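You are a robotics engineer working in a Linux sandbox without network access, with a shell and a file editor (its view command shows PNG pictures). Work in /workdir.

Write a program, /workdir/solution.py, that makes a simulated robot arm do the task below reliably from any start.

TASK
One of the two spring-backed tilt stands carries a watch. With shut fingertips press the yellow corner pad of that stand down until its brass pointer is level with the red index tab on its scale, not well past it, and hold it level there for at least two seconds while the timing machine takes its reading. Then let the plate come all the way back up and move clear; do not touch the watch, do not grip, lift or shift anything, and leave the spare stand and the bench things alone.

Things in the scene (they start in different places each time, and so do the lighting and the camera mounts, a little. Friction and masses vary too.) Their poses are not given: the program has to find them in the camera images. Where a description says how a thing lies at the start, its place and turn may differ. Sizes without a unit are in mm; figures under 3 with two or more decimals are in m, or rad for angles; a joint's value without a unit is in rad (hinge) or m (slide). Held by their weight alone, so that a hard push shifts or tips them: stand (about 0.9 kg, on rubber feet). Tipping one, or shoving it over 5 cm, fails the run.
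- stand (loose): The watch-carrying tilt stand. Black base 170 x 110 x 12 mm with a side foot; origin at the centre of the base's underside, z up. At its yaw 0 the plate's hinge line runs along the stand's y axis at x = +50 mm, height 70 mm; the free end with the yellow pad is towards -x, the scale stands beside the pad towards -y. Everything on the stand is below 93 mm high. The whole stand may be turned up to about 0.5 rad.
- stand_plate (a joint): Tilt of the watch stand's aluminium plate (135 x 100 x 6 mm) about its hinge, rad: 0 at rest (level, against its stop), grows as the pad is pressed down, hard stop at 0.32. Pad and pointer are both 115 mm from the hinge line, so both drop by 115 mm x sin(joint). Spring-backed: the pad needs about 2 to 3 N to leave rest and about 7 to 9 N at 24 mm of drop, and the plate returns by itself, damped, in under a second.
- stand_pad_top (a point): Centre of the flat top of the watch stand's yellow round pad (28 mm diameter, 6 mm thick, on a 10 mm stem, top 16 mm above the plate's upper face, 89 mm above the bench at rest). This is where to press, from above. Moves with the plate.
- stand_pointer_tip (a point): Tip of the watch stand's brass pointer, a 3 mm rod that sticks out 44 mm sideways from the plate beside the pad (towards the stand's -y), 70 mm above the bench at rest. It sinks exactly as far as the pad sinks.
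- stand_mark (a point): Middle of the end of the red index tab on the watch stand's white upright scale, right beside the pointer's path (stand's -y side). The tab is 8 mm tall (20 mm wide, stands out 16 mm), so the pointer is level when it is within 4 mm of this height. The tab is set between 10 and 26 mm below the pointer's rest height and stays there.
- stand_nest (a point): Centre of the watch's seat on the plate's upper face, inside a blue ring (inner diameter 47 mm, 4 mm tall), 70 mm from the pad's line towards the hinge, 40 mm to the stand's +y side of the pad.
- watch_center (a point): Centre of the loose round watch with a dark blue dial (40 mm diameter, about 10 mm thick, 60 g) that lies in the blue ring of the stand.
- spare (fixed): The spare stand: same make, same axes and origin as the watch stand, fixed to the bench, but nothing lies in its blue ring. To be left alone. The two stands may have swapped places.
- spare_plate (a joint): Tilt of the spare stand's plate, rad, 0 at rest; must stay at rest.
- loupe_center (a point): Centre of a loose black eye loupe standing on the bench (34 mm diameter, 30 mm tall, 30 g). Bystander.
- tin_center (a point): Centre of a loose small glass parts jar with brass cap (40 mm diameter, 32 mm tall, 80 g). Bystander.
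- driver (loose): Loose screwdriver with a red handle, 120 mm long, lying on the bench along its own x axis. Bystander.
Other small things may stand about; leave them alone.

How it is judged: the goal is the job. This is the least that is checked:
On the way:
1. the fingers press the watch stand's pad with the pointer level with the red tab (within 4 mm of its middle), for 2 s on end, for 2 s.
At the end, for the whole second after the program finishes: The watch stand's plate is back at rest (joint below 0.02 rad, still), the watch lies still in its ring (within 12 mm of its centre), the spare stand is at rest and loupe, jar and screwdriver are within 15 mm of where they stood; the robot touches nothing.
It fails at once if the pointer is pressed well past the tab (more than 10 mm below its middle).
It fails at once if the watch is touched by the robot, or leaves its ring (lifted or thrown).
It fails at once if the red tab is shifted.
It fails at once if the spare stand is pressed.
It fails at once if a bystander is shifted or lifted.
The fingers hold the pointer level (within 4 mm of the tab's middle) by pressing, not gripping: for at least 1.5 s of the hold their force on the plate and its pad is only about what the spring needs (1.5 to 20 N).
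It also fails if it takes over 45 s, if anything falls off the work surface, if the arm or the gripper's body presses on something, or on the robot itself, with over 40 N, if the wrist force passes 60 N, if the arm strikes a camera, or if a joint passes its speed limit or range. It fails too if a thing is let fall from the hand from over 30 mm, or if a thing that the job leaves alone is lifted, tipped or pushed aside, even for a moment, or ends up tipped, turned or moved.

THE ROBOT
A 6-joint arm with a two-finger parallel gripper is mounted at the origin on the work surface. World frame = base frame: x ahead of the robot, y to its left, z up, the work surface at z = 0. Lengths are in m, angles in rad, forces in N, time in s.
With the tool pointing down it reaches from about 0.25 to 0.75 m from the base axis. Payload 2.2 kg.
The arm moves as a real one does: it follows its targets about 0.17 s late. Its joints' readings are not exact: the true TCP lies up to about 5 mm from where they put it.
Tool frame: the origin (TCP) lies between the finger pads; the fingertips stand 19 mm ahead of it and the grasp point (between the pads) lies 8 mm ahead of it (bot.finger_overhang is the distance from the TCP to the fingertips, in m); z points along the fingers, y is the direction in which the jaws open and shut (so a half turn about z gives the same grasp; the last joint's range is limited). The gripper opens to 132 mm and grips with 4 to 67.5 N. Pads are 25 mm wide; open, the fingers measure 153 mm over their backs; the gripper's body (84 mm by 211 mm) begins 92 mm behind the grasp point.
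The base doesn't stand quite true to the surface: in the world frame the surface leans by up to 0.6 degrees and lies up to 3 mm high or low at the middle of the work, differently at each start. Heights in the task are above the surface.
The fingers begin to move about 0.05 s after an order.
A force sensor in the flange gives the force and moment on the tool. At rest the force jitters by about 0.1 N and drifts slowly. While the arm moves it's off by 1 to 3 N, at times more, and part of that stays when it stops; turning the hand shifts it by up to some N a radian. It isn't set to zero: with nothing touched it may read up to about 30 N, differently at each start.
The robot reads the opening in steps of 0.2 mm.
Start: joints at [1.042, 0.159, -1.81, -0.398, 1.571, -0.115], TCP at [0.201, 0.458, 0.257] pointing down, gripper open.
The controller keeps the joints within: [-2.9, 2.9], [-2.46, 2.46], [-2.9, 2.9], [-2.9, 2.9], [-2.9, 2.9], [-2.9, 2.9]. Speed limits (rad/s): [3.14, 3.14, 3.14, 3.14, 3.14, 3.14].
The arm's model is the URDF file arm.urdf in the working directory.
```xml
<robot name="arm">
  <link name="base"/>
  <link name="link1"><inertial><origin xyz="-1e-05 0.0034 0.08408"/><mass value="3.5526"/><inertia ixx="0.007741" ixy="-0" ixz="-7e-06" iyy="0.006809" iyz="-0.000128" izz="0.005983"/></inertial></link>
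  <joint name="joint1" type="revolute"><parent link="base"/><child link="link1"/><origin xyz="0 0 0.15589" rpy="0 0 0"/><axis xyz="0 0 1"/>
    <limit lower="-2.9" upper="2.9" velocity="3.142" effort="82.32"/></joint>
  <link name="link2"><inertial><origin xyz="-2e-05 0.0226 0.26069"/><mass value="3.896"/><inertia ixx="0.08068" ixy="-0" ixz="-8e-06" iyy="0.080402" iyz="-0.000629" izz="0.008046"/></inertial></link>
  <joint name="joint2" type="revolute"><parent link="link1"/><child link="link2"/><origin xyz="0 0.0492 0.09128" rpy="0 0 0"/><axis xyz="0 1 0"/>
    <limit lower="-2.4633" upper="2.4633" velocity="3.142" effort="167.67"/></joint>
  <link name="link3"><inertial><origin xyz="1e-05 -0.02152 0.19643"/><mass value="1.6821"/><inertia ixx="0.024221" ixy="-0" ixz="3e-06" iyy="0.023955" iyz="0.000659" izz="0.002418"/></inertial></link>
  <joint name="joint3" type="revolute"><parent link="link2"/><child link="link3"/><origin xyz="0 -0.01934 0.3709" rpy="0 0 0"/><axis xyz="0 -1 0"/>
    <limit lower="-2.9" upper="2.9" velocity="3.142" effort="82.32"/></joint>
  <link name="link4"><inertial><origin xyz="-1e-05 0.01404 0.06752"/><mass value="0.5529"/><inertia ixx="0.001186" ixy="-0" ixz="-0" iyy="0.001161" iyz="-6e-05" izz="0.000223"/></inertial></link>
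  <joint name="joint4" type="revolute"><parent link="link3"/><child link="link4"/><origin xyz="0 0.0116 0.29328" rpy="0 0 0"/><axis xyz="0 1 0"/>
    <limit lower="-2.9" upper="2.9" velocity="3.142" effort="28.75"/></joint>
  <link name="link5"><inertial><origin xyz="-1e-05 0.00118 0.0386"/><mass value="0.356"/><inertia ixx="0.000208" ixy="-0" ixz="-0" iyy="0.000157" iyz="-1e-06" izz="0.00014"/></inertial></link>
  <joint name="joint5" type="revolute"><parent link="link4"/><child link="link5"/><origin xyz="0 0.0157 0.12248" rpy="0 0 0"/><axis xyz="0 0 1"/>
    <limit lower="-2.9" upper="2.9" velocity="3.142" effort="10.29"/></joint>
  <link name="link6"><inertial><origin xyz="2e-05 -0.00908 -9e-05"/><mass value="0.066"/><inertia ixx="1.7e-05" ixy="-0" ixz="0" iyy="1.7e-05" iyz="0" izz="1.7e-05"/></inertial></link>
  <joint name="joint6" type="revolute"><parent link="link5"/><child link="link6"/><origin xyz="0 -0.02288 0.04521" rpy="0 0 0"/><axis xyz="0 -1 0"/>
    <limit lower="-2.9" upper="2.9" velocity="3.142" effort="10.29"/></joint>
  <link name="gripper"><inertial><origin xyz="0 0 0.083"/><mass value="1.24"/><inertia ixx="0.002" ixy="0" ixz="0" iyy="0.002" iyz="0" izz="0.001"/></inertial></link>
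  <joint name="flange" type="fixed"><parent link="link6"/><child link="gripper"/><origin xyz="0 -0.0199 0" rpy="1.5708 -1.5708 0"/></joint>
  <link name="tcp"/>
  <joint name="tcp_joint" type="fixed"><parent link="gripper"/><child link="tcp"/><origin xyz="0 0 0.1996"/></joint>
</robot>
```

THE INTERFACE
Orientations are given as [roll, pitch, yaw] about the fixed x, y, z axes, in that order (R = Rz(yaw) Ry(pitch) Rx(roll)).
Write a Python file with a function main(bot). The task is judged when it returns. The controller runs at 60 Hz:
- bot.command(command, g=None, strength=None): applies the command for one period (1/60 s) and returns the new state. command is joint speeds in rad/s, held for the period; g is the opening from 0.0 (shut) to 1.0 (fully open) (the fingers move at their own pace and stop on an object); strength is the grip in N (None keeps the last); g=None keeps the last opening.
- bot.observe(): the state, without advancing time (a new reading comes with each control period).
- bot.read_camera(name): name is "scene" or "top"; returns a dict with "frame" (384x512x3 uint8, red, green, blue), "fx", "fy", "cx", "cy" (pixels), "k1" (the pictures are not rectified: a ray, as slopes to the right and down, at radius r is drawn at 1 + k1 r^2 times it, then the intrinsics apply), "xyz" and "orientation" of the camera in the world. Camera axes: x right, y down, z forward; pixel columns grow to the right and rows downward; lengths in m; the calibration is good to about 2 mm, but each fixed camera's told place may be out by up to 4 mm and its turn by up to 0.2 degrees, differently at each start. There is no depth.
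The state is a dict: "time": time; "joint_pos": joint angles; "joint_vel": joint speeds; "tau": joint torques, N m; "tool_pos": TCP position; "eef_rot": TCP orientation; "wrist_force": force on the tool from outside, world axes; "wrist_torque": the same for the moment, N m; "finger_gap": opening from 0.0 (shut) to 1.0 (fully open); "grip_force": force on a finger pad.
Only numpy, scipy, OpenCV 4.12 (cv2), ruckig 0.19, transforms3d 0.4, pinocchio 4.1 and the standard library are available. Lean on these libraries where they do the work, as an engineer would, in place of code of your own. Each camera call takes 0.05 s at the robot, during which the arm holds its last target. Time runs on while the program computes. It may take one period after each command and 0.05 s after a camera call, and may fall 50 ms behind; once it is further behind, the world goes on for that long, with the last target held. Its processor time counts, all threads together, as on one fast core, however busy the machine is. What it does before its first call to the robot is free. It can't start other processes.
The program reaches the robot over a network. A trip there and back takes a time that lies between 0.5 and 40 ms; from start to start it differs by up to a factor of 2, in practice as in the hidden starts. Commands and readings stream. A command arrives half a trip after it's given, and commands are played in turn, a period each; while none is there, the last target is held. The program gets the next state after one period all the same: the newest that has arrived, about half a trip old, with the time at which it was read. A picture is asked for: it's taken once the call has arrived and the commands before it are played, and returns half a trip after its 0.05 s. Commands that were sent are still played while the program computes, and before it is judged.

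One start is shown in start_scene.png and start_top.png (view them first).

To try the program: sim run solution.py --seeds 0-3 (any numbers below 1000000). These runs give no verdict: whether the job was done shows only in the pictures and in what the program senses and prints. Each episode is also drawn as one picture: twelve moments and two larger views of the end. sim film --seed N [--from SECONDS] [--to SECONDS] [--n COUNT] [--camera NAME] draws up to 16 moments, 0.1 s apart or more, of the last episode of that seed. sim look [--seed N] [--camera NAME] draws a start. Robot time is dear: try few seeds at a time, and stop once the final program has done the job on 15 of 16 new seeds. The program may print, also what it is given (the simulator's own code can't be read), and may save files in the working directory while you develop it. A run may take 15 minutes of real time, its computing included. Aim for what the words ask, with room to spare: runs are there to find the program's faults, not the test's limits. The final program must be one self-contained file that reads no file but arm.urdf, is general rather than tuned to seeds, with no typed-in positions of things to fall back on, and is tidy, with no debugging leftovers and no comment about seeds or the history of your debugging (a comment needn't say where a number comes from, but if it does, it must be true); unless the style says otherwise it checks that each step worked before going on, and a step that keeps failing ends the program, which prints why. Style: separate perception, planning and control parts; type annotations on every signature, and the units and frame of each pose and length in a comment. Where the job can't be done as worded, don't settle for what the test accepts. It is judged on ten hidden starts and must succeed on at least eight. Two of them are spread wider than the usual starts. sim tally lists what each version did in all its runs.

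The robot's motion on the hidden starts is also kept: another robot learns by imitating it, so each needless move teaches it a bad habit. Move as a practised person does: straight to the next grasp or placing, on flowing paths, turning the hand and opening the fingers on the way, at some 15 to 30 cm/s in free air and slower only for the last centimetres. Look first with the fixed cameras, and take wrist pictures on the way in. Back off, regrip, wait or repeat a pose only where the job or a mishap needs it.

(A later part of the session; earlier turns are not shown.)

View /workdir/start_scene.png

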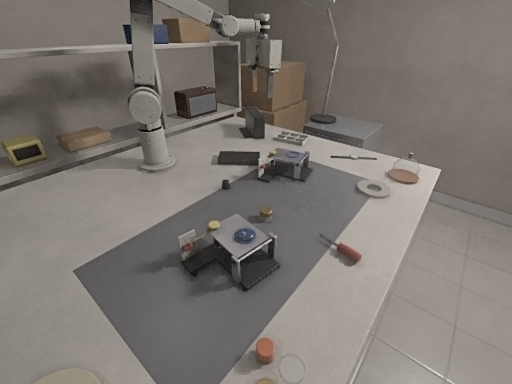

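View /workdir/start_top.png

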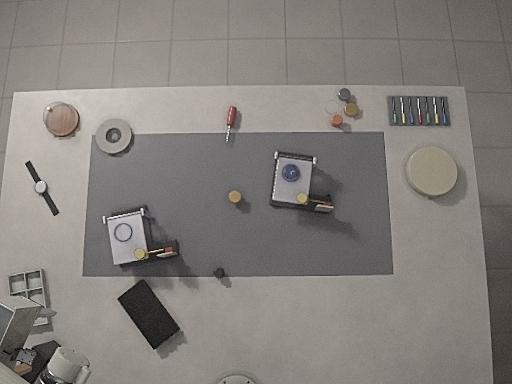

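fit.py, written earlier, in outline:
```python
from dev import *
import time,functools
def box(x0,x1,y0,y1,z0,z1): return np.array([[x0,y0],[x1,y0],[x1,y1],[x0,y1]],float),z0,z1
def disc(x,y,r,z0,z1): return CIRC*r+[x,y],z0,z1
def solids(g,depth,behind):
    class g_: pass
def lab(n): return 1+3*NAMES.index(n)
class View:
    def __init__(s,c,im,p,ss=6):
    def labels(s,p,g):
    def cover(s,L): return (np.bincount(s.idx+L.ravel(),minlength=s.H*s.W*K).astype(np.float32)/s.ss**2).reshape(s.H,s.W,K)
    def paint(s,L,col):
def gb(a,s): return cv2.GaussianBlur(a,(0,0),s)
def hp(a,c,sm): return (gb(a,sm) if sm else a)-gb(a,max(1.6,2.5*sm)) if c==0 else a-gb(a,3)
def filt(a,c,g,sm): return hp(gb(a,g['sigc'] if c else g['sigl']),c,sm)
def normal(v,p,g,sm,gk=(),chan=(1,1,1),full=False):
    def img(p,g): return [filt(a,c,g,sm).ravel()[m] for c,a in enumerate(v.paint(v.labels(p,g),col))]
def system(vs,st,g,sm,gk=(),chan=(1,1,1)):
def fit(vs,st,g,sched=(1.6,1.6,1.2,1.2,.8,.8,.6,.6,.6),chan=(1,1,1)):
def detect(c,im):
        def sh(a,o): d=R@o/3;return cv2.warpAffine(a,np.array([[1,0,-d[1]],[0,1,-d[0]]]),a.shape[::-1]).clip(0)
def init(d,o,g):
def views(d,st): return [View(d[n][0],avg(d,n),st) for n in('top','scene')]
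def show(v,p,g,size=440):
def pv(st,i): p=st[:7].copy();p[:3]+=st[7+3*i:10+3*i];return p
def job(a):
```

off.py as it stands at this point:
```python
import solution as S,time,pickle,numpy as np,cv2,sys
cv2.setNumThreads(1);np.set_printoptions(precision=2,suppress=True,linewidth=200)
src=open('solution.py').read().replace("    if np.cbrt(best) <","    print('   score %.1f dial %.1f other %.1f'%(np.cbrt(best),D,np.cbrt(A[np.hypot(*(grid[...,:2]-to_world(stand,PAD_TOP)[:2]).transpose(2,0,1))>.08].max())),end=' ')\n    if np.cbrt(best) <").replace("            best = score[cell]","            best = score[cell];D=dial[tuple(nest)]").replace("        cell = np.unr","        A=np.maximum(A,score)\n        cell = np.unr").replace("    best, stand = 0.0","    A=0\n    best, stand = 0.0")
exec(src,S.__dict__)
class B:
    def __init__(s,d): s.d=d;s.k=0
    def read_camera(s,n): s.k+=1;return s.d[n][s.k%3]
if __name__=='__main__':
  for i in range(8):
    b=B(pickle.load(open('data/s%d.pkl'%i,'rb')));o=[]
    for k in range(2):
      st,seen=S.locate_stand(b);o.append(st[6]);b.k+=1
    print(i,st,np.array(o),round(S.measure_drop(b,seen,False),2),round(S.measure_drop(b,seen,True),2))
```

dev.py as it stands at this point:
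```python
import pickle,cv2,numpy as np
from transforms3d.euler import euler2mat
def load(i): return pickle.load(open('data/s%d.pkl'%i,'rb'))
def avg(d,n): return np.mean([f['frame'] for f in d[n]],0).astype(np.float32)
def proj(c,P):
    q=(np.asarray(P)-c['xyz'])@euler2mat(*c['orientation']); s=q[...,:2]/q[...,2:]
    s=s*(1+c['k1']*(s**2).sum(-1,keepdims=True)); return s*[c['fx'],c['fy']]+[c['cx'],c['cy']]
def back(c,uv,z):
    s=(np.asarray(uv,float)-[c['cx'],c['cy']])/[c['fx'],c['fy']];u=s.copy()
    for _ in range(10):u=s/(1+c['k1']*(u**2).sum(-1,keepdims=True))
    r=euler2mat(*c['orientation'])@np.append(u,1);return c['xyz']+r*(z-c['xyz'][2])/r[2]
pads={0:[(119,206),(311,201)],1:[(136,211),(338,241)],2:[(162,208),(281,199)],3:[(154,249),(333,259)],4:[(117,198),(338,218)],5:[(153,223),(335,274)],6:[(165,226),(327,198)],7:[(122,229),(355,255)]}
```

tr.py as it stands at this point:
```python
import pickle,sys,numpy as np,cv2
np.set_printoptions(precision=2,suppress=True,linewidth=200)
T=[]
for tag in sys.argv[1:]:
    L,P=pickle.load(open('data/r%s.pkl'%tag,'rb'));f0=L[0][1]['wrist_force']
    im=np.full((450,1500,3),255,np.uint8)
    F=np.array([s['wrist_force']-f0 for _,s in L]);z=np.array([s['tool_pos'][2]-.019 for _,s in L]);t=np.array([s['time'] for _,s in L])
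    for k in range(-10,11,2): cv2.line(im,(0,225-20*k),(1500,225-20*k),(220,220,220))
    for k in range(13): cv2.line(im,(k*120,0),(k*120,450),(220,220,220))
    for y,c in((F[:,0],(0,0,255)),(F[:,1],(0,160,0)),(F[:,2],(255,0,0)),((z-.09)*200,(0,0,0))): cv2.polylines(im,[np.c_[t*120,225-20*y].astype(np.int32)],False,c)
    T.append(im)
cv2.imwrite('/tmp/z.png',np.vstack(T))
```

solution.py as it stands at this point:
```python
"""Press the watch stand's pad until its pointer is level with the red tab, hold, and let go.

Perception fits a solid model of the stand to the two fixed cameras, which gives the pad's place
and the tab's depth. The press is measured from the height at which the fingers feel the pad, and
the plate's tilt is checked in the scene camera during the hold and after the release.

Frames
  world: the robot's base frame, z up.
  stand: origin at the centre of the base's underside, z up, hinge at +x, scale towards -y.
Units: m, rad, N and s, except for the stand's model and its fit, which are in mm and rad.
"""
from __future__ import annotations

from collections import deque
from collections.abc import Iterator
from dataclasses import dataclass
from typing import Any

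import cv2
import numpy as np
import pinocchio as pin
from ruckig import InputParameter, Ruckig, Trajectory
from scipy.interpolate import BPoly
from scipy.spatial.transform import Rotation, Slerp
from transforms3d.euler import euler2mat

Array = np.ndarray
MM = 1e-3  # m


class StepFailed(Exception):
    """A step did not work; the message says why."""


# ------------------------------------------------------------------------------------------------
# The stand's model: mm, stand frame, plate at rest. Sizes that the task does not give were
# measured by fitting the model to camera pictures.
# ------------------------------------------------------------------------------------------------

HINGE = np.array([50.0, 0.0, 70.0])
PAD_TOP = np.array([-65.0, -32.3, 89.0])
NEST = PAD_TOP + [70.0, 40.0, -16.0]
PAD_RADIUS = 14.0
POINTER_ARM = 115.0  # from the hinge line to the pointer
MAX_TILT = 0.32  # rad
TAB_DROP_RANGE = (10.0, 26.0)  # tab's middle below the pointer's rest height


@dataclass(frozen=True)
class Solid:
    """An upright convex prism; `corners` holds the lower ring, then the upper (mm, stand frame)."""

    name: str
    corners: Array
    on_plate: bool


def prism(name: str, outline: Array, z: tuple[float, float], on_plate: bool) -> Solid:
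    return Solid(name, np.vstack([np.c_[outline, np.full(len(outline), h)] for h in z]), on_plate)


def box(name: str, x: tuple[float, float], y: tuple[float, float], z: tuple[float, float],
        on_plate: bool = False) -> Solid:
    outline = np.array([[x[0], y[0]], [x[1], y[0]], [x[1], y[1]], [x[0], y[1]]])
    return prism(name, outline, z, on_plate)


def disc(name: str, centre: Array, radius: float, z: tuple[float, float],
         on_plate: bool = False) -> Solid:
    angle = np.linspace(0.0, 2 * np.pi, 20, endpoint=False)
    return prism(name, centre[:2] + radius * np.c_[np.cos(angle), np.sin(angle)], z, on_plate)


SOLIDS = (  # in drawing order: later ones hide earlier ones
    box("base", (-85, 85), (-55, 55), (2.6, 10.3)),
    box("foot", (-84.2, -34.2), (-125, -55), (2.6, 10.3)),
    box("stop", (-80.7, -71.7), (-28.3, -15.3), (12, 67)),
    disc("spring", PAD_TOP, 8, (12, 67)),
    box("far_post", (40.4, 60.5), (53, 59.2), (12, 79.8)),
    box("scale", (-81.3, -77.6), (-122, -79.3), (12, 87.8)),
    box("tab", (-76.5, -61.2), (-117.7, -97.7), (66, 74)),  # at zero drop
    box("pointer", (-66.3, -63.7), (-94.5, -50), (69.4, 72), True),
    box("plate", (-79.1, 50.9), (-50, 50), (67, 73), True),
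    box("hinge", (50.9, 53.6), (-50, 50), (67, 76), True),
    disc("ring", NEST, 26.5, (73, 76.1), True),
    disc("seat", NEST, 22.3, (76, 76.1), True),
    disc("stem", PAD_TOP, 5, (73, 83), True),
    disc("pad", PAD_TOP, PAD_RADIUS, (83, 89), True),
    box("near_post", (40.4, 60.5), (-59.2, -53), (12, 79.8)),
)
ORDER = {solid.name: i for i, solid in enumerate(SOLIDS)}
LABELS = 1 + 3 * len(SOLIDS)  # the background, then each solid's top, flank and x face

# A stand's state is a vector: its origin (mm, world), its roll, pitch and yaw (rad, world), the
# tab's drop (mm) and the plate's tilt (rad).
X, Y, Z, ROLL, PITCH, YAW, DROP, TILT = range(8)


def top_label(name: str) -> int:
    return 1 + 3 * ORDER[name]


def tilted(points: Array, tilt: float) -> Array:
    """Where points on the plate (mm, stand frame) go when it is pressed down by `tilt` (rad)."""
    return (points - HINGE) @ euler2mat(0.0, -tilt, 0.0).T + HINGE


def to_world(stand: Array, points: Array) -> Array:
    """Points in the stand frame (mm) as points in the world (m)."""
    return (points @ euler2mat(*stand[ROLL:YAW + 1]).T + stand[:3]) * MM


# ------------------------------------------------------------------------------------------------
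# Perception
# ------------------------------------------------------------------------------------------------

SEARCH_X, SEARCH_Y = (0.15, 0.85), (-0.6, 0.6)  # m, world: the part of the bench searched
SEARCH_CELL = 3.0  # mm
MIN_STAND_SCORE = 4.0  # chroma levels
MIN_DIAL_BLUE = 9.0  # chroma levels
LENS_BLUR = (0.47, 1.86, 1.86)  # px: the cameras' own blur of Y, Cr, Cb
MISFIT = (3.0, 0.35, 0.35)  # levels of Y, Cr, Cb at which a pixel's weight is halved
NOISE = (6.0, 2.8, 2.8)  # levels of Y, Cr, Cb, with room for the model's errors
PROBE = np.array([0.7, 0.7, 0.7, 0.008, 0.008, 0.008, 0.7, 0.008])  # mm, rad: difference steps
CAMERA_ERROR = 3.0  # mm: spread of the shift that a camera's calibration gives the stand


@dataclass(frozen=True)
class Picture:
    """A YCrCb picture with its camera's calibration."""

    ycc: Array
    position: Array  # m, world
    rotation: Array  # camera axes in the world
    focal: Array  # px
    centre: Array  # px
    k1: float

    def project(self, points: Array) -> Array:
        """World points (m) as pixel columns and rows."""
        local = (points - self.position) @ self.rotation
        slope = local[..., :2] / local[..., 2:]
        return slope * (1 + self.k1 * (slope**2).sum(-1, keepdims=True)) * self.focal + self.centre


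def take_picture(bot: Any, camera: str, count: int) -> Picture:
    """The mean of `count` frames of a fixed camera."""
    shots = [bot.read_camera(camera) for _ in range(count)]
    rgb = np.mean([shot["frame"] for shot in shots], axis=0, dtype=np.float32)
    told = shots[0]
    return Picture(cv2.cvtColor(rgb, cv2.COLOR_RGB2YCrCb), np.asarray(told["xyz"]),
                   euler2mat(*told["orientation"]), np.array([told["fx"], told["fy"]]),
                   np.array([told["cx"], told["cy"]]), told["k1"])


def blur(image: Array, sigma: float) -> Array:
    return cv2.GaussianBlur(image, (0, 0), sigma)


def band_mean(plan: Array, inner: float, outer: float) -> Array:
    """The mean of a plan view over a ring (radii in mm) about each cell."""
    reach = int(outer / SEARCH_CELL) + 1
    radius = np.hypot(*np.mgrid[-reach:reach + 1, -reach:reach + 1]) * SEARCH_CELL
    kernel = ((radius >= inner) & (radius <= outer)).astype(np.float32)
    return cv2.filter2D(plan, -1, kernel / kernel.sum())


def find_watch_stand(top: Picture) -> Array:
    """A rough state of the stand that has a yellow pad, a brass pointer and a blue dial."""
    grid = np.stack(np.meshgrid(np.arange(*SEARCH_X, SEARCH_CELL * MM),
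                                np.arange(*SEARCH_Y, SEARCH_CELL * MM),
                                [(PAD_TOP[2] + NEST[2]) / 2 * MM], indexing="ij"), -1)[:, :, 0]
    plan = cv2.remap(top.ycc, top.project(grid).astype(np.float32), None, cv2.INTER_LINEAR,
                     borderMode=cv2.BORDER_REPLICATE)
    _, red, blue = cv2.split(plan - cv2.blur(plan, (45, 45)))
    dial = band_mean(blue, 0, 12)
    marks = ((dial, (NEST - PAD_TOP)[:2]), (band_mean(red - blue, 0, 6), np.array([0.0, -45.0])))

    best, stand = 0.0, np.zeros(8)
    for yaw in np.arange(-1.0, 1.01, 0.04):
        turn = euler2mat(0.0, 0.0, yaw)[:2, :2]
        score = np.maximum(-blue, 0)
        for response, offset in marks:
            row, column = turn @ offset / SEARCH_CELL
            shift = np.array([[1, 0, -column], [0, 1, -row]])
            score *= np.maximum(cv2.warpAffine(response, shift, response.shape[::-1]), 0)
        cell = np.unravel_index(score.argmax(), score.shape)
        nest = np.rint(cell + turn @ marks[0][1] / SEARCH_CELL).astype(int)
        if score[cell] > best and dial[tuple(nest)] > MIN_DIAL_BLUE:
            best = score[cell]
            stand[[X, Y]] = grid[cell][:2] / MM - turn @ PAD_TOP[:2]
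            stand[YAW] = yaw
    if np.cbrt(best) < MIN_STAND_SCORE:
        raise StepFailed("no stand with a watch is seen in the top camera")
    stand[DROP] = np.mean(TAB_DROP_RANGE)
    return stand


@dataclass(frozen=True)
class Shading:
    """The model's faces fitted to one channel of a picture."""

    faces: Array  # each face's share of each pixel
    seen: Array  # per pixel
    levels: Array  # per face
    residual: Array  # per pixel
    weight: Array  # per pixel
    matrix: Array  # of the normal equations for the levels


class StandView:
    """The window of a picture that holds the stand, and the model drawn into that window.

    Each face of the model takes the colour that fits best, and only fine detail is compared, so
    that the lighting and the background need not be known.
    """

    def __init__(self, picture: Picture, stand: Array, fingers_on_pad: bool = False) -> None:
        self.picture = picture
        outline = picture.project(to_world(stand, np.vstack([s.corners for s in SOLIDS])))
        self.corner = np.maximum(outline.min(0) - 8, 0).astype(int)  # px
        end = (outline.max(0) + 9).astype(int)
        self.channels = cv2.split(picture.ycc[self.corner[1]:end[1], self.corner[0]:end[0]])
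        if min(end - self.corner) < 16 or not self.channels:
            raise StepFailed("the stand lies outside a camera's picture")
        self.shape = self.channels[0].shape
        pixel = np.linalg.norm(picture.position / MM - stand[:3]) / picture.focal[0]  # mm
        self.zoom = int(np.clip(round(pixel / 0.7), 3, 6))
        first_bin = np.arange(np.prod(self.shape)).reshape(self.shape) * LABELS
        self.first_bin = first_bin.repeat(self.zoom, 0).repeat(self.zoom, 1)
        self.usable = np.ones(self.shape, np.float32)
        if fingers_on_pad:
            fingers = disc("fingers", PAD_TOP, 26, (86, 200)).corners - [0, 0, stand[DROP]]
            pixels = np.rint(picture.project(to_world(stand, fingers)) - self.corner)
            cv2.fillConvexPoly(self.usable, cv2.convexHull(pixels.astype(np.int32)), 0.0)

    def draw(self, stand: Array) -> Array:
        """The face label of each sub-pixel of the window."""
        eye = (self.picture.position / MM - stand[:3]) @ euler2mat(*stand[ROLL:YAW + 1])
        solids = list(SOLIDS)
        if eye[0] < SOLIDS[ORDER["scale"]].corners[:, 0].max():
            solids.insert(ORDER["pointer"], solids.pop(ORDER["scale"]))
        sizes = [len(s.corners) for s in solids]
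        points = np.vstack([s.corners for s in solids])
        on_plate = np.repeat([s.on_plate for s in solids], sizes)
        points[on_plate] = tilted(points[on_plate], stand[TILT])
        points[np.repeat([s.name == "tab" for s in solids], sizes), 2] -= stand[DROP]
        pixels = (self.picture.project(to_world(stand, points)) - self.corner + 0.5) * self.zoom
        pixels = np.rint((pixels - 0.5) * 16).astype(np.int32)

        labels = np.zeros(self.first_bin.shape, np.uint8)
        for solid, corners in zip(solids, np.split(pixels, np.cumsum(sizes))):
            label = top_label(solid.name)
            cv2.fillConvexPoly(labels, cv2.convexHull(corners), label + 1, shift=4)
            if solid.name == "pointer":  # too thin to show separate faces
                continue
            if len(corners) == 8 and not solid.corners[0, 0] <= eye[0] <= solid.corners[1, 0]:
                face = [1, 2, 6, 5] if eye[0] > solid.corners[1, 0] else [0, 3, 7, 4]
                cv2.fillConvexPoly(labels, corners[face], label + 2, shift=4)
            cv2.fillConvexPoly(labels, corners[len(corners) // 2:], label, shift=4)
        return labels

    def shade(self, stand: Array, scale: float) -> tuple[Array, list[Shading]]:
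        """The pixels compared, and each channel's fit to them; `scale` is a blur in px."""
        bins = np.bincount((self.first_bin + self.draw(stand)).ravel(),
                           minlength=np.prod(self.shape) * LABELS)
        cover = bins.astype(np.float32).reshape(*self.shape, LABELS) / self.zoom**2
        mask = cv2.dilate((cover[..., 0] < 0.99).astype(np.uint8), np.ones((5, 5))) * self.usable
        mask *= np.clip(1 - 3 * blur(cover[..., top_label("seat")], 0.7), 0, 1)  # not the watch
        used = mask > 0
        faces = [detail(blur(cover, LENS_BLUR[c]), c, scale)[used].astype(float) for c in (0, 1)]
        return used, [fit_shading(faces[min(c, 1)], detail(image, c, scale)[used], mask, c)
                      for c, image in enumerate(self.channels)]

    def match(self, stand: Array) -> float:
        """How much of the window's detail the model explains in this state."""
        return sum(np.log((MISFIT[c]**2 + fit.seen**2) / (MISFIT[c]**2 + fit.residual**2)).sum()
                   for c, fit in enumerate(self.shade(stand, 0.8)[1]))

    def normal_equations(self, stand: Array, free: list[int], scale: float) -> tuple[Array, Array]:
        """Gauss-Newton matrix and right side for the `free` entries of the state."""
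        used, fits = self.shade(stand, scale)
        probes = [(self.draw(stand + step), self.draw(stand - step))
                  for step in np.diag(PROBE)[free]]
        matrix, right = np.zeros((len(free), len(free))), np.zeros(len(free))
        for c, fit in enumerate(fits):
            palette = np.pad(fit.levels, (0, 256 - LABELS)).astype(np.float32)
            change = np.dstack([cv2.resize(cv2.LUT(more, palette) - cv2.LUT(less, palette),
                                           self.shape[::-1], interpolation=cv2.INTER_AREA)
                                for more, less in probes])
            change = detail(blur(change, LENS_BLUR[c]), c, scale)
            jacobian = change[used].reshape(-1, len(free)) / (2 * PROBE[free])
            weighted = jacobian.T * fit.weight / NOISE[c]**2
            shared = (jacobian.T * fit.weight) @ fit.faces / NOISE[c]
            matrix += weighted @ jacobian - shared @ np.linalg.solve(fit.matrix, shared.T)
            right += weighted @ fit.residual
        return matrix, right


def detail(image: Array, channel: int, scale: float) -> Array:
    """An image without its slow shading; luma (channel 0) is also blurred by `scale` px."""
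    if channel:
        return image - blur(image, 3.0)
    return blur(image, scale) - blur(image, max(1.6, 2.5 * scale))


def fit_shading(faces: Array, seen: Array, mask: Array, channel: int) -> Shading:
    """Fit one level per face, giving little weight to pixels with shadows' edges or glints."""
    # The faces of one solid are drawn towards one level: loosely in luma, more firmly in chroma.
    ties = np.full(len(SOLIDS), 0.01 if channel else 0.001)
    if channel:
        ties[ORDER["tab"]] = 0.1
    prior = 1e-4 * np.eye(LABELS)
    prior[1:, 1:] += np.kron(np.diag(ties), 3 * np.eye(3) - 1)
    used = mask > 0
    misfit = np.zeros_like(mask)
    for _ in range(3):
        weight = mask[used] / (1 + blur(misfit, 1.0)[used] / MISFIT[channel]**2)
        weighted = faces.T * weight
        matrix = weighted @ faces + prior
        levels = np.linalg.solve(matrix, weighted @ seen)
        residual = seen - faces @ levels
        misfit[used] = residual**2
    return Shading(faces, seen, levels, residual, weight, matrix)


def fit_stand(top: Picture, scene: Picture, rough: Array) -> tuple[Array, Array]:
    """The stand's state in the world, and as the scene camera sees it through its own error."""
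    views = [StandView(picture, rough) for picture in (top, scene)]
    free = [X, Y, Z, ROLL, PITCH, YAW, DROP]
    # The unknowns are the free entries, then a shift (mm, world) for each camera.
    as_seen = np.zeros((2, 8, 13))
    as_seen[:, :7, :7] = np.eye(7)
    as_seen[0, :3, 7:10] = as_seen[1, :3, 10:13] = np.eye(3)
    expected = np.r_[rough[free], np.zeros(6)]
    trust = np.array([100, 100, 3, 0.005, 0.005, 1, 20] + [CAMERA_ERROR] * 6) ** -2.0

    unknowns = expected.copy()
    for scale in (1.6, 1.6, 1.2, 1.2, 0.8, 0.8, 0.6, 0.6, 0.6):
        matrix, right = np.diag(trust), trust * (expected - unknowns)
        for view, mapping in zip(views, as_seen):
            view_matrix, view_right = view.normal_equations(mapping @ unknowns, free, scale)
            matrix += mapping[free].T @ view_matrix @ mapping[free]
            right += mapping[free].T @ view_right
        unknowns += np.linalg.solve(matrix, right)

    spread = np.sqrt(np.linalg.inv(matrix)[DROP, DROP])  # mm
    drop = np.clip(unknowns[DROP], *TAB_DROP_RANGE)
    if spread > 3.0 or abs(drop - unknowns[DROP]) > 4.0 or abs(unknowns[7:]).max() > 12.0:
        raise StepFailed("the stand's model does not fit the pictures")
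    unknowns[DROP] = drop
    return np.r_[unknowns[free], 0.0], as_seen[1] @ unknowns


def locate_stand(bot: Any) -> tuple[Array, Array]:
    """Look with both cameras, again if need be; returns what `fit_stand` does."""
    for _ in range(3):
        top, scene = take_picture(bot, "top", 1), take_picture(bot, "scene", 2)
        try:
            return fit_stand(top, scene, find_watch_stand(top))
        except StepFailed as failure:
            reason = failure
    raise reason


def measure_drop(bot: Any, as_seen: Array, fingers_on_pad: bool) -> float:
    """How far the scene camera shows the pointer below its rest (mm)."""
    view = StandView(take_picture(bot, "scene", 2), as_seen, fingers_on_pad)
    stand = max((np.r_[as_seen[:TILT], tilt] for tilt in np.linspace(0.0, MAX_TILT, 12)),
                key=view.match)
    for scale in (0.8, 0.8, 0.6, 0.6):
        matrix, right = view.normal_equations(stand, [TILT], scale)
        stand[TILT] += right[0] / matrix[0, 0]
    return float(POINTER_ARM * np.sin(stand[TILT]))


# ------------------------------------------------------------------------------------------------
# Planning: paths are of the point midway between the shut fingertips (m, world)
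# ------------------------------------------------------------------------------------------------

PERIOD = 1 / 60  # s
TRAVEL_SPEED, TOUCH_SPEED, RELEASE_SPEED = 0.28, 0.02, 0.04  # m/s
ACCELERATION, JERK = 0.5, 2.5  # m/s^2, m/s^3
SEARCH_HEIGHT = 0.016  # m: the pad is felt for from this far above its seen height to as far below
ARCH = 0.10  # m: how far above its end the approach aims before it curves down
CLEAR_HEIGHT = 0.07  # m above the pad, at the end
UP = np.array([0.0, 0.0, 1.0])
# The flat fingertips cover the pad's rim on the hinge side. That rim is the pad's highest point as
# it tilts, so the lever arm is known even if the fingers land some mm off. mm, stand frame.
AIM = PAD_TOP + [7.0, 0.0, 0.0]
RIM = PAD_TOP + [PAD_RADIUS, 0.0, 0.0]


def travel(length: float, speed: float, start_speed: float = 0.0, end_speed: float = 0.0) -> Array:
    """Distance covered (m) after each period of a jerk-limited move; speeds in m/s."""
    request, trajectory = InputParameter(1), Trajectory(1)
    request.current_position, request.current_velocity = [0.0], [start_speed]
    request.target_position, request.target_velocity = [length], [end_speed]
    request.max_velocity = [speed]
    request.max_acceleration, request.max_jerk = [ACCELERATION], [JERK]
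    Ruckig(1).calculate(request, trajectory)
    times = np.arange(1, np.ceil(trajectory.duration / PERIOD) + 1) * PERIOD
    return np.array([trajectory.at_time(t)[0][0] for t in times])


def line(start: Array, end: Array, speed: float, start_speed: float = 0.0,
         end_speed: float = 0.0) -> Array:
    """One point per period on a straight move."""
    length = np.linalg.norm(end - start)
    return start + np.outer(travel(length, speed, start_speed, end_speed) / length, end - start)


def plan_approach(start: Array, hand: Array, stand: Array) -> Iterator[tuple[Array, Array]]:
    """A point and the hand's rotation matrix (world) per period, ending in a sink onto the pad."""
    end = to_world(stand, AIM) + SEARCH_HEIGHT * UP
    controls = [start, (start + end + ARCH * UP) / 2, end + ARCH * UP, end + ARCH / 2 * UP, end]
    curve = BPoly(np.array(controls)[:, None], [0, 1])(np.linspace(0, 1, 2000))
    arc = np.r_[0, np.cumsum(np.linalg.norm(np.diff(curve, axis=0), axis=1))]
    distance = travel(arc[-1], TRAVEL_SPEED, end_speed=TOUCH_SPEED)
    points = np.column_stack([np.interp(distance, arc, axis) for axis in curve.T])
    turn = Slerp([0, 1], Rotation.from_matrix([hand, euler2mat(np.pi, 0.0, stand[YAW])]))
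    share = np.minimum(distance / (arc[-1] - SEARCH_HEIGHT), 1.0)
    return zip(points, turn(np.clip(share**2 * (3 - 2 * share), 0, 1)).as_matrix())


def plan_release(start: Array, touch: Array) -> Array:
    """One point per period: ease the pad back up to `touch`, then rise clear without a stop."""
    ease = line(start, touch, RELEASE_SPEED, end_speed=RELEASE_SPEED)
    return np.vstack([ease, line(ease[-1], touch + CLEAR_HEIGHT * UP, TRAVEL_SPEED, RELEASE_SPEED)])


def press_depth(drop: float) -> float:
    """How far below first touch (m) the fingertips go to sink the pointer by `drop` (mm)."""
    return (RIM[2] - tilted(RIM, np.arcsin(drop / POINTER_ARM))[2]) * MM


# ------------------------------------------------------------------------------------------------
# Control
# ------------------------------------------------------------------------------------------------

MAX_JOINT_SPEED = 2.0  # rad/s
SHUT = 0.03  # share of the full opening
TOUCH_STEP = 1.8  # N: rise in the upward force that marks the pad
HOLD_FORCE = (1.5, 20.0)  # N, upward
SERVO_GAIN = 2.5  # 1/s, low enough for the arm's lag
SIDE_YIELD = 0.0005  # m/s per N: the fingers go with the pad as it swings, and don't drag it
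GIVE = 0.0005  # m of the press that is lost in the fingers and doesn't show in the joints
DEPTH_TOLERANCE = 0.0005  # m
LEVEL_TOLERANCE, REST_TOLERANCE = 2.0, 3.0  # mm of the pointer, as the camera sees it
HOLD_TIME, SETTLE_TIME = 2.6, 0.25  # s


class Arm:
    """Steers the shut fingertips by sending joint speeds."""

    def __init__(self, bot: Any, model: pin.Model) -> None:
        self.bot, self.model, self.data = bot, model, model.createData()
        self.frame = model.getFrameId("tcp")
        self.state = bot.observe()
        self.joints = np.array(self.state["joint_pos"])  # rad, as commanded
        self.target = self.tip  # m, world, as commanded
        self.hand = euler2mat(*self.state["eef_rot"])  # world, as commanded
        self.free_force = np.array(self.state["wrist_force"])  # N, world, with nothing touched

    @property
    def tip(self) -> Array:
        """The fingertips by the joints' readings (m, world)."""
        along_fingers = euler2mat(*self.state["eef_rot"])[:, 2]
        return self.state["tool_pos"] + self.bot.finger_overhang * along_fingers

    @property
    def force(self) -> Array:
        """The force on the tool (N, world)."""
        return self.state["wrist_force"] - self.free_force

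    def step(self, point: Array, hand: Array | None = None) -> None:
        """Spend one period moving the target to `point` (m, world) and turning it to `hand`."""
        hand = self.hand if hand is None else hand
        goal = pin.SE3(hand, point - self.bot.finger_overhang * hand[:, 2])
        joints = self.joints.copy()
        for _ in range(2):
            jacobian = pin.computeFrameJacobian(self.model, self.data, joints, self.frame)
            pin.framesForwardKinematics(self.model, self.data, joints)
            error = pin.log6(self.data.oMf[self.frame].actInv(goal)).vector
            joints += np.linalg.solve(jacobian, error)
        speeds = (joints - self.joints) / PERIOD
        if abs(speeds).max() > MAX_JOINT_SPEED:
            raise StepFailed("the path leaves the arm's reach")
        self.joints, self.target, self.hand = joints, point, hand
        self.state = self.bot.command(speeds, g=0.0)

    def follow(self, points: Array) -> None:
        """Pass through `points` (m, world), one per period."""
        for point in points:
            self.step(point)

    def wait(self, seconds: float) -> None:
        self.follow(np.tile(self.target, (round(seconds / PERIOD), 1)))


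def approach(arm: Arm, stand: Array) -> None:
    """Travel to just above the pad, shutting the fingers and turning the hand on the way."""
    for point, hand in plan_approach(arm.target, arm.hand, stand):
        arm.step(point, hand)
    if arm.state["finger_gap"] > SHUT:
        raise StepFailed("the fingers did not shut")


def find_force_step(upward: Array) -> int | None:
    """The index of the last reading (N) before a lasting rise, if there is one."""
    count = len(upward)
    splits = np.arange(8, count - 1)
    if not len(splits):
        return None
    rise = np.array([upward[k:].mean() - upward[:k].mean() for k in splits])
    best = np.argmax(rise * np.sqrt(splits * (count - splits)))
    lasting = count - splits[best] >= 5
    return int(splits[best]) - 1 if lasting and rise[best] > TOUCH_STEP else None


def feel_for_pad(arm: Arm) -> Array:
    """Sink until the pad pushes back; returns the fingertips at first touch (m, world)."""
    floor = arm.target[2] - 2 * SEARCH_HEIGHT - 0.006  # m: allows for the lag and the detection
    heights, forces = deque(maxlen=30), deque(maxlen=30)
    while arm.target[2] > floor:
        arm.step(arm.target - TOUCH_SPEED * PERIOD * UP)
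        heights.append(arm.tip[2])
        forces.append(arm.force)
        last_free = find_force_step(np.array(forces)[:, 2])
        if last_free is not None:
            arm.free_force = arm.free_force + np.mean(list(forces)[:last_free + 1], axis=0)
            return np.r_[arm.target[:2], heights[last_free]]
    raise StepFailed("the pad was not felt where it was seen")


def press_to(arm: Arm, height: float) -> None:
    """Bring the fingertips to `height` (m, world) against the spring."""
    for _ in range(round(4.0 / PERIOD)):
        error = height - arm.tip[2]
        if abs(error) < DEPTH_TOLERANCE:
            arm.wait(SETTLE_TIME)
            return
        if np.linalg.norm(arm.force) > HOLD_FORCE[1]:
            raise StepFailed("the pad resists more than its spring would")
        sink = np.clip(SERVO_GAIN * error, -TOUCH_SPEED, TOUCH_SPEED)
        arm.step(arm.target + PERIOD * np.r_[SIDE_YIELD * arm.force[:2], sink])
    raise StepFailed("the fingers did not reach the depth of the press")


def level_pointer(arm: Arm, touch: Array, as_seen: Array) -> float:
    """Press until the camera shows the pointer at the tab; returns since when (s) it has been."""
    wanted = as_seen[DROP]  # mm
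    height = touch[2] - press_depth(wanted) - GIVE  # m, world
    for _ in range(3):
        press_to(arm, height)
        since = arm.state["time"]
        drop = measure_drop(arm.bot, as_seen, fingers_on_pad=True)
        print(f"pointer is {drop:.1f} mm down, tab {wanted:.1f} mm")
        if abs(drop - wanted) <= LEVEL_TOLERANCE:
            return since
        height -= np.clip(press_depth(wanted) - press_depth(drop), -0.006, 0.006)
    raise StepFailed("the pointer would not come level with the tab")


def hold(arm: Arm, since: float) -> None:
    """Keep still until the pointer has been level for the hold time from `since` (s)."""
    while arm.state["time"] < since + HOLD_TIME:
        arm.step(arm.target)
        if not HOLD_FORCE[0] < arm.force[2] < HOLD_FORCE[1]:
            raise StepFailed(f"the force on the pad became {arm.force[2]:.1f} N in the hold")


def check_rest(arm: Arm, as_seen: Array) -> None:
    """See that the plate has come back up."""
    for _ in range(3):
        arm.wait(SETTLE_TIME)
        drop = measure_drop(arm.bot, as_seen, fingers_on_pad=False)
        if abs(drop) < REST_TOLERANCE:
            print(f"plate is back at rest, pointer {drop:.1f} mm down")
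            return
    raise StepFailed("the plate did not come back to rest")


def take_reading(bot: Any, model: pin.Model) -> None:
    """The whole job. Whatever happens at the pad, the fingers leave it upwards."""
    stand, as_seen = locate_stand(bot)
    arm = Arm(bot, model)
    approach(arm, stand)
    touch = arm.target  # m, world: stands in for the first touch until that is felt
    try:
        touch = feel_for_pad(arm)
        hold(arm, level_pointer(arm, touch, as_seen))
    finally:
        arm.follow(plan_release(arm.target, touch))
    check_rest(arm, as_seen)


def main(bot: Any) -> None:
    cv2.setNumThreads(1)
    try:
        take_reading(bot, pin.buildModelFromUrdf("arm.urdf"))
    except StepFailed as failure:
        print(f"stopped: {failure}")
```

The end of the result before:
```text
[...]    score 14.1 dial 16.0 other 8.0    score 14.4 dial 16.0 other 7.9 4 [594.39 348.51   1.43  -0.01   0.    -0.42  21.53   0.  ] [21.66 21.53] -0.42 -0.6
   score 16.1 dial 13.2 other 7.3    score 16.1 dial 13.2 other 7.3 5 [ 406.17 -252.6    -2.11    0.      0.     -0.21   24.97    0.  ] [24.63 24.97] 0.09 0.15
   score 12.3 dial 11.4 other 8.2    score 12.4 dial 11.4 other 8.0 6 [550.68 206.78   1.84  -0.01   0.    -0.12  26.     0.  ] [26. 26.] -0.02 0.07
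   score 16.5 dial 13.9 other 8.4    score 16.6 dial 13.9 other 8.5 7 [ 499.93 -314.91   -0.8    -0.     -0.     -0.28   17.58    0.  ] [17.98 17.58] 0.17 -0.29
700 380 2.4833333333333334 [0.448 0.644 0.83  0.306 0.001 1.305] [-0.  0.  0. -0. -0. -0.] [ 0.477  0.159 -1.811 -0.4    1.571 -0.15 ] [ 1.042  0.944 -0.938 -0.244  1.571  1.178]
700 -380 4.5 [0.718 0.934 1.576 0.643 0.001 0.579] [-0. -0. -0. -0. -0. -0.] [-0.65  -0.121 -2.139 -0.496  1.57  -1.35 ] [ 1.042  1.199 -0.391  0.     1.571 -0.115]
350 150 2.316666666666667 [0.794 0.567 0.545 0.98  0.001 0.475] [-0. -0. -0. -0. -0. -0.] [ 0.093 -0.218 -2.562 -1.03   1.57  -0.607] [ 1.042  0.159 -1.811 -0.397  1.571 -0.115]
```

```bash
cd /workdir; cat > land.py <<'E'
import solution as S,pickle,numpy as np,cv2
from fit import pv
from off import B
ST,g=pickle.load(open('data/fit0.pk','rb'));T=[]
for k,st in ST.items():
    b=B(pickle.load(open('data/s%d.pkl'%k[0],'rb')));pic=S.take_picture(b,'scene',2);p=np.r_[pv(st,1),0];v=S.StandView(pic,p)
    ds=np.arange(4,32.1,.5);C=[]
    for d in ds:
        p[6]=d;C.append([np.log(S.MISFIT[c]**2+f.residual**2).sum()-np.log(S.MISFIT[c]**2+f.seen**2).sum() for c,f in enumerate(v.shade(p,.6)[1])])
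    C=np.array(C);C-=C.min(0);im=np.full((300,420,3),255,np.uint8)
    for x in range(4,33,2): cv2.line(im,((x-4)*15,0),((x-4)*15,300),(150,)*3 if x%10==0 else (225,)*3)
    for c,col in enumerate([(0,0,0),(0,0,255),(255,0,0)]): cv2.polylines(im,[np.c_[(ds-4)*15,290-C[:,c]*6].astype(np.int32)],False,col,2)
    cv2.putText(im,'%s %.1f %s'%(k,st[6],'far' if st[1]>0 else ''),(5,20),0,.6,(0,120,0),2);T.append(np.pad(im,((2,2),(4,4),(0,0))))
cv2.imwrite('/tmp/z.png',np.vstack([np.hstack(T[i:i+4]) for i in range(0,16,4)]))
E
export OMP_NUM_THREADS=1 OPENBLAS_NUM_THREADS=1; python land.py
```

View /tmp/z.png

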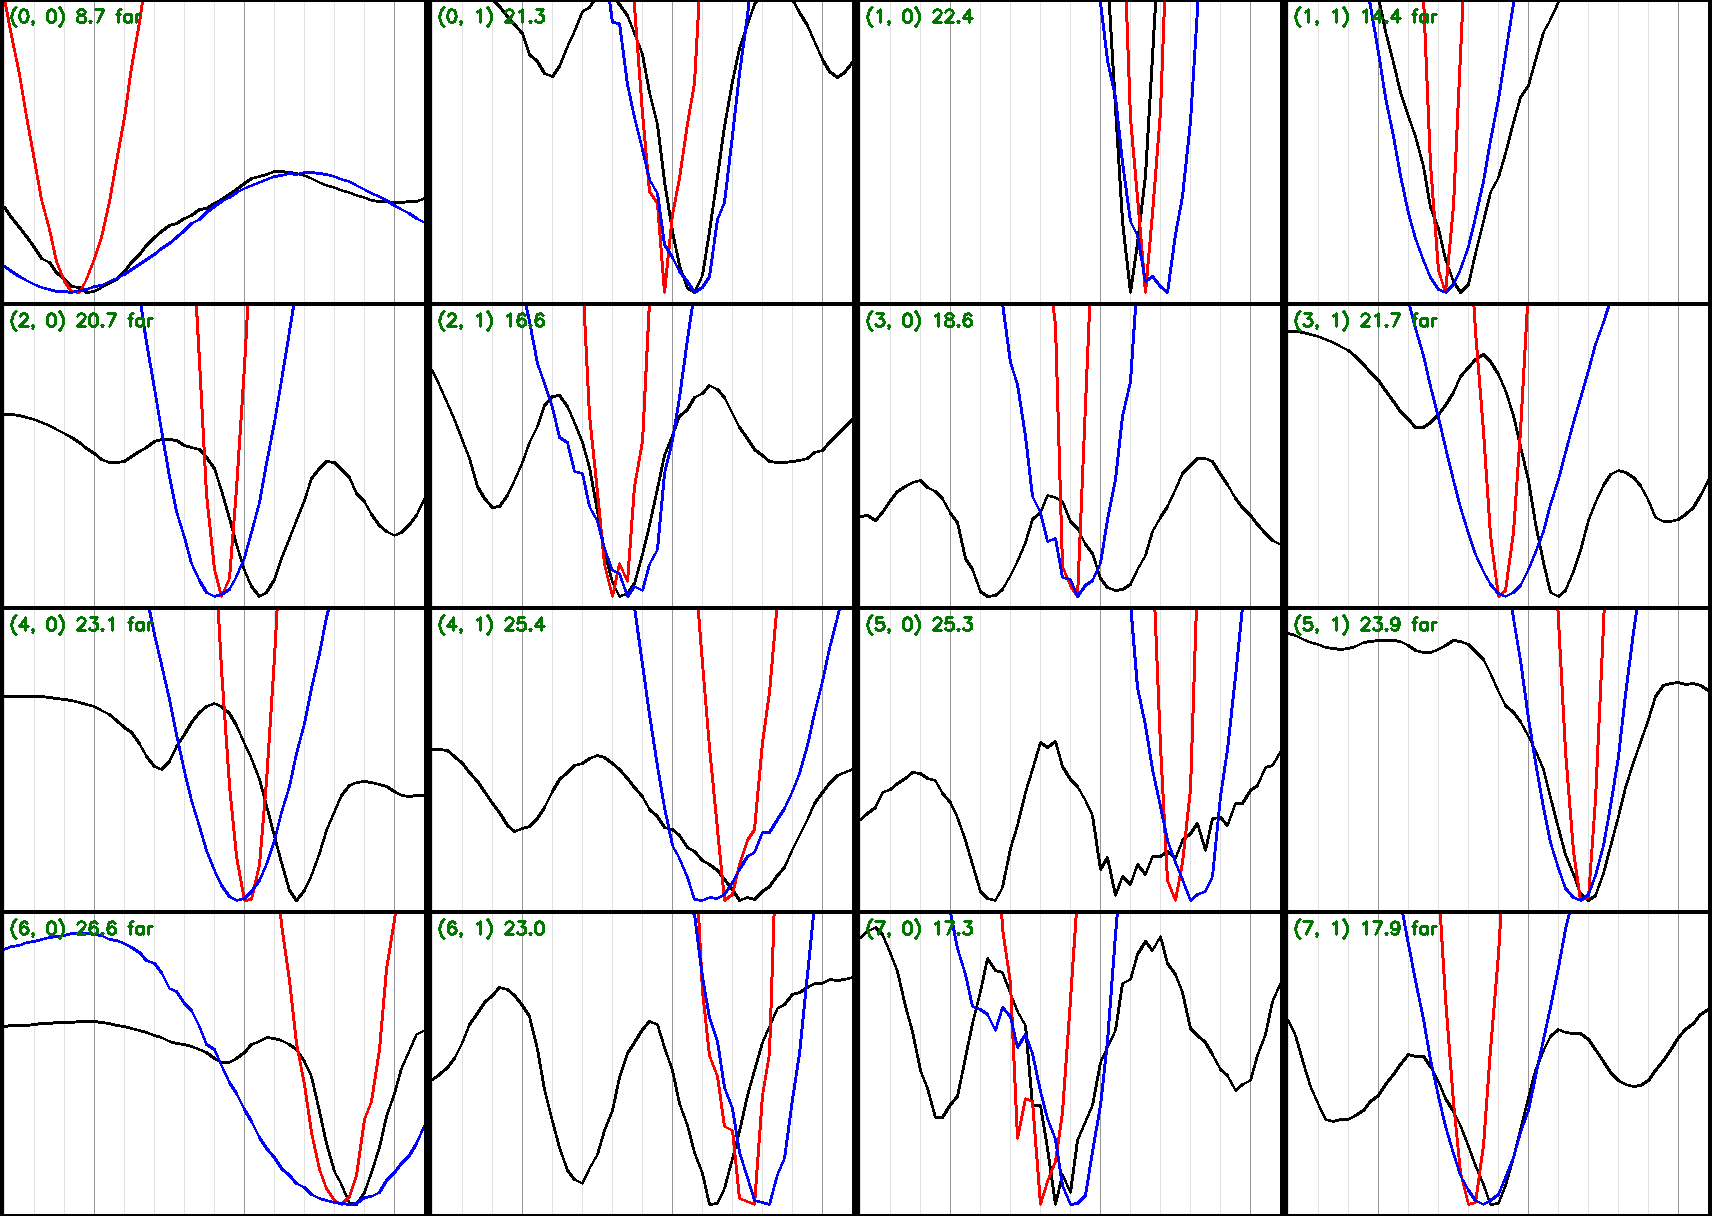

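```bash
cd /workdir; python - <<'E'
s=open('solution.py').read()
def rep(a,b):
    global s
    assert s.count(a)==1,a
    s=s.replace(a,b)
rep('''    def __init__(self, picture: Picture, stand: Array, fingers_on_pad: bool = False) -> None:
        self.picture = picture
        outline = picture.project(to_world(stand, np.vstack([s.corners for s in SOLIDS])))
''','''    def __init__(self, picture: Picture, stand: Array, framed: Sequence[Solid] = SOLIDS) -> None:
        self.picture = picture
        outline = picture.project(to_world(stand, np.vstack([s.corners for s in framed])))
''')
rep('''        if fingers_on_pad:
            fingers = disc("fingers", PAD_TOP, 26, (86, 200)).corners - [0, 0, stand[DROP]]
            pixels = np.rint(picture.project(to_world(stand, fingers)) - self.corner)
            cv2.fillConvexPoly(self.usable, cv2.convexHull(pixels.astype(np.int32)), 0.0)
''','''
    def ignore(self, points: Array) -> None:
        """Leave out the pixels within the outline of `points` (m, world)."""
        pixels = np.rint(self.picture.project(points) - self.corner).astype(np.int32)
        cv2.fillConvexPoly(self.usable, cv2.convexHull(pixels), 0.0)
''')
rep('''    def match(self, stand: Array) -> float:
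        """How much of the window's detail the model explains in this state."""
        return sum(np.log((MISFIT[c]**2 + fit.seen**2) / (MISFIT[c]**2 + fit.residual**2)).sum()
                   for c, fit in enumerate(self.shade(stand, 0.8)[1]))
''','''    def scan(self, stand: Array, entry: int, values: Array, scale: float) -> Array:
        """How much detail the model explains in Y, Cr and Cb, for each value of one entry."""
        trial, matches = stand.copy(), []
        for value in values:
            trial[entry] = value
            matches.append([np.log((level**2 + fit.seen**2) / (level**2 + fit.residual**2)).sum()
                            for level, fit in zip(MISFIT, self.shade(trial, scale)[1])])
        return np.array(matches).T
''')
rep('''    spread = np.sqrt(np.linalg.inv(matrix)[DROP, DROP])  # mm
    drop = np.clip(unknowns[DROP], *TAB_DROP_RANGE)
    if spread > 3.0 or abs(drop - unknowns[DROP]) > 4.0 or abs(unknowns[7:]).max() > 12.0:
        raise StepFailed("the stand's model does not fit the pictures")
    unknowns[DROP] = drop
    return np.r_[unknowns[free], 0.0], as_seen[1] @ unknowns
''','''    if abs(unknowns[7:]).max() > 4 * CAMERA_ERROR:
        raise StepFailed("the two cameras disagree about where the stand is")
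    unknowns[DROP] = measure_tab(scene, as_seen[1] @ unknowns)
    return np.r_[unknowns[free], 0.0], as_seen[1] @ unknowns
''')
rep('''def fit_stand(''','''def measure_tab(scene: Picture, as_seen: Array) -> float:
    """The tab's drop (mm): its red says about where it is, and its edges in luma say just where."""
    low, high = TAB_DROP_RANGE
    drops = np.arange(low - 6, high + 5, 0.75)
    view = StandView(scene, as_seen, [SOLIDS[ORDER["scale"]]])
    luma, red, _ = view.scan(as_seen, DROP, drops, 0.6)
    peak = int(red.argmax())
    if peak in (0, len(drops) - 1) or np.ptp(red) < MIN_TAB_MATCH:
        raise StepFailed("the red tab is not seen on its scale")
    by_red = np.average(drops, weights=softmax(red / MATCH_UNIT)) + RED_OFFSET
    belief = luma / MATCH_UNIT - ((drops - by_red) / RED_SPREAD)**2 / 2
    possible = (drops >= low) & (drops <= high)
    return float(np.average(drops[possible], weights=softmax(belief[possible])))


def fit_stand(''')
rep('''    view = StandView(take_picture(bot, "scene", 2), as_seen, fingers_on_pad)
    stand = max((np.r_[as_seen[:TILT], tilt] for tilt in np.linspace(0.0, MAX_TILT, 12)),
                key=view.match)
''','''    view = StandView(take_picture(bot, "scene", 2), as_seen)
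    if fingers_on_pad:
        fingers = disc("fingers", PAD_TOP, 26, (PAD_TOP[2] - as_seen[DROP] - 3, 200))
        view.ignore(to_world(as_seen, fingers.corners))
    stand, tilts = as_seen.copy(), np.linspace(0.0, MAX_TILT, 12)
    stand[TILT] = tilts[view.scan(stand, TILT, tilts, 0.8).sum(0).argmax()]
''')
rep("import Iterator","import Iterator, Sequence")
rep("from transforms3d","from scipy.special import softmax\nfrom transforms3d")
rep("MIN_DIAL_BLUE = 9.0  # chroma levels\n","""MIN_DIAL_BLUE = 6.0  # chroma levels
MATCH_UNIT, MIN_TAB_MATCH = 3.0, 20.0  # of a scan's match: one unit of log-likelihood; the least
RED_OFFSET, RED_SPREAD = 1.2, 1.5  # mm: the tab's red lies high, as its top is the best lit face
""")
open('solution.py','w').write(s)
E
cat >> off.py <<'E'
  import fit
  ST,g=pickle.load(open('data/fit0.pk','rb'))
  for k,st in ST.items():
    b=B(pickle.load(open('data/s%d.pkl'%k[0],'rb')));o=[]
    r=np.zeros(8);r[[0,1,5]]=st[[0,1,5]]+[4,-6,.05];r[6]=18
    for sg in(1,-1):
      r[[0,1,5]]=st[[0,1,5]]+sg*np.array([4,-6,.05]);o.append(S.fit_stand(S.take_picture(b,'top',1),S.take_picture(b,'scene',2),r)[0][6]);b.k+=1
    top=S.take_picture(b,'top',1);n=top.project(S.to_world(np.r_[fit.pv(st,0),0],S.NEST)).round().astype(int);cb=top.ycc[...,2]
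    print(k,round(st[6],1),np.array(o),'dial',(cb-cv2.blur(cb,(49,49)))[n[1]-3:n[1]+4,n[0]-3:n[0]+4].mean().round(1))
E
export OMP_NUM_THREADS=1 OPENBLAS_NUM_THREADS=1; python off.py
```

```text
   score 18.8 dial 19.8 other 9.3    score 18.9 dial 19.7 other 9.4 0 [607.31 314.42   4.22   0.01   0.01  -0.49  10.72   0.  ] [10.62 10.72] -0.27 -0.33
   score 20.2 dial 15.4 other 10.5    score 20.2 dial 15.4 other 10.5 1 [ 468.97 -215.13   -0.95    0.      0.01    0.45   22.3     0.  ] [22.37 22.3 ] 0.01 1.35
   score 14.6 dial 12.9 other 8.3    score 14.8 dial 13.0 other 8.4 2 [593.78 201.8    0.08  -0.    -0.01  -0.41  21.17   0.  ] [21.21 21.17] -0.3 -0.49
   score 14.5 dial 13.0 other 6.7    score 14.4 dial 12.9 other 6.7 3 [ 434.23 -210.79   -3.43   -0.     -0.01    0.08   19.87    0.  ] [20.08 19.87] 0.2 0.26
   score 14.1 dial 16.0 other 8.0    score 14.4 dial 16.0 other 7.9 4 [594.39 348.51   1.43  -0.01   0.    -0.42  22.86   0.  ] [22.8  22.86] -0.43 -0.58
   score 16.1 dial 13.2 other 7.3    score 16.1 dial 13.2 other 7.3 5 [ 406.17 -252.6    -2.11    0.      0.     -0.21   24.58    0.  ] [24.38 24.58] 0.09 0.15
   score 12.3 dial 11.4 other 8.2    score 12.4 dial 11.4 other 8.0 6 [550.68 206.78   1.84  -0.01   0.    -0.12  25.73   0.  ] [25.71 25.73] -0.02 0.07
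   score 16.5 dial 13.9 other 8.4    score 16.6 dial 13.9 other 8.5 7 [ 499.93 -314.91   -0.8    -0.     -0.     -0.28   18.01    0.  ] [18.35 18.01] 0.19 -0.56
(0, 0) 8.7 [10.58 10.68] dial 19.1
(0, 1) 21.3 [21.02 21.47] dial -0.0
(1, 0) 22.4 [22.46 22.78] dial 16.4
(1, 1) 14.4 [15.66 15.6 ] dial -0.8
(2, 0) 20.7 [21.01 21.16] dial 13.3
(2, 1) 16.6 [16.8  16.89] dial 0.2
(3, 0) 18.6 [20.11 21.49] dial 14.4
(3, 1) 21.7 [21.73 22.14] dial -0.5
(4, 0) 23.1 [22.84 23.32] dial 15.7
(4, 1) 25.4 [20.77 24.9 ] dial -0.5
(5, 0) 25.3 [24.91 24.44] dial 14.7
(5, 1) 23.9 [24.11 23.93] dial 0.1
(6, 0) 26.6 [25.71 25.72] dial 11.7
(6, 1) 23.0 [23.6  23.83] dial 0.2
(7, 0) 17.3 [12.24 17.83] dial 15.7
(7, 1) 17.9 [17.43 17.68] dial 1.1
```

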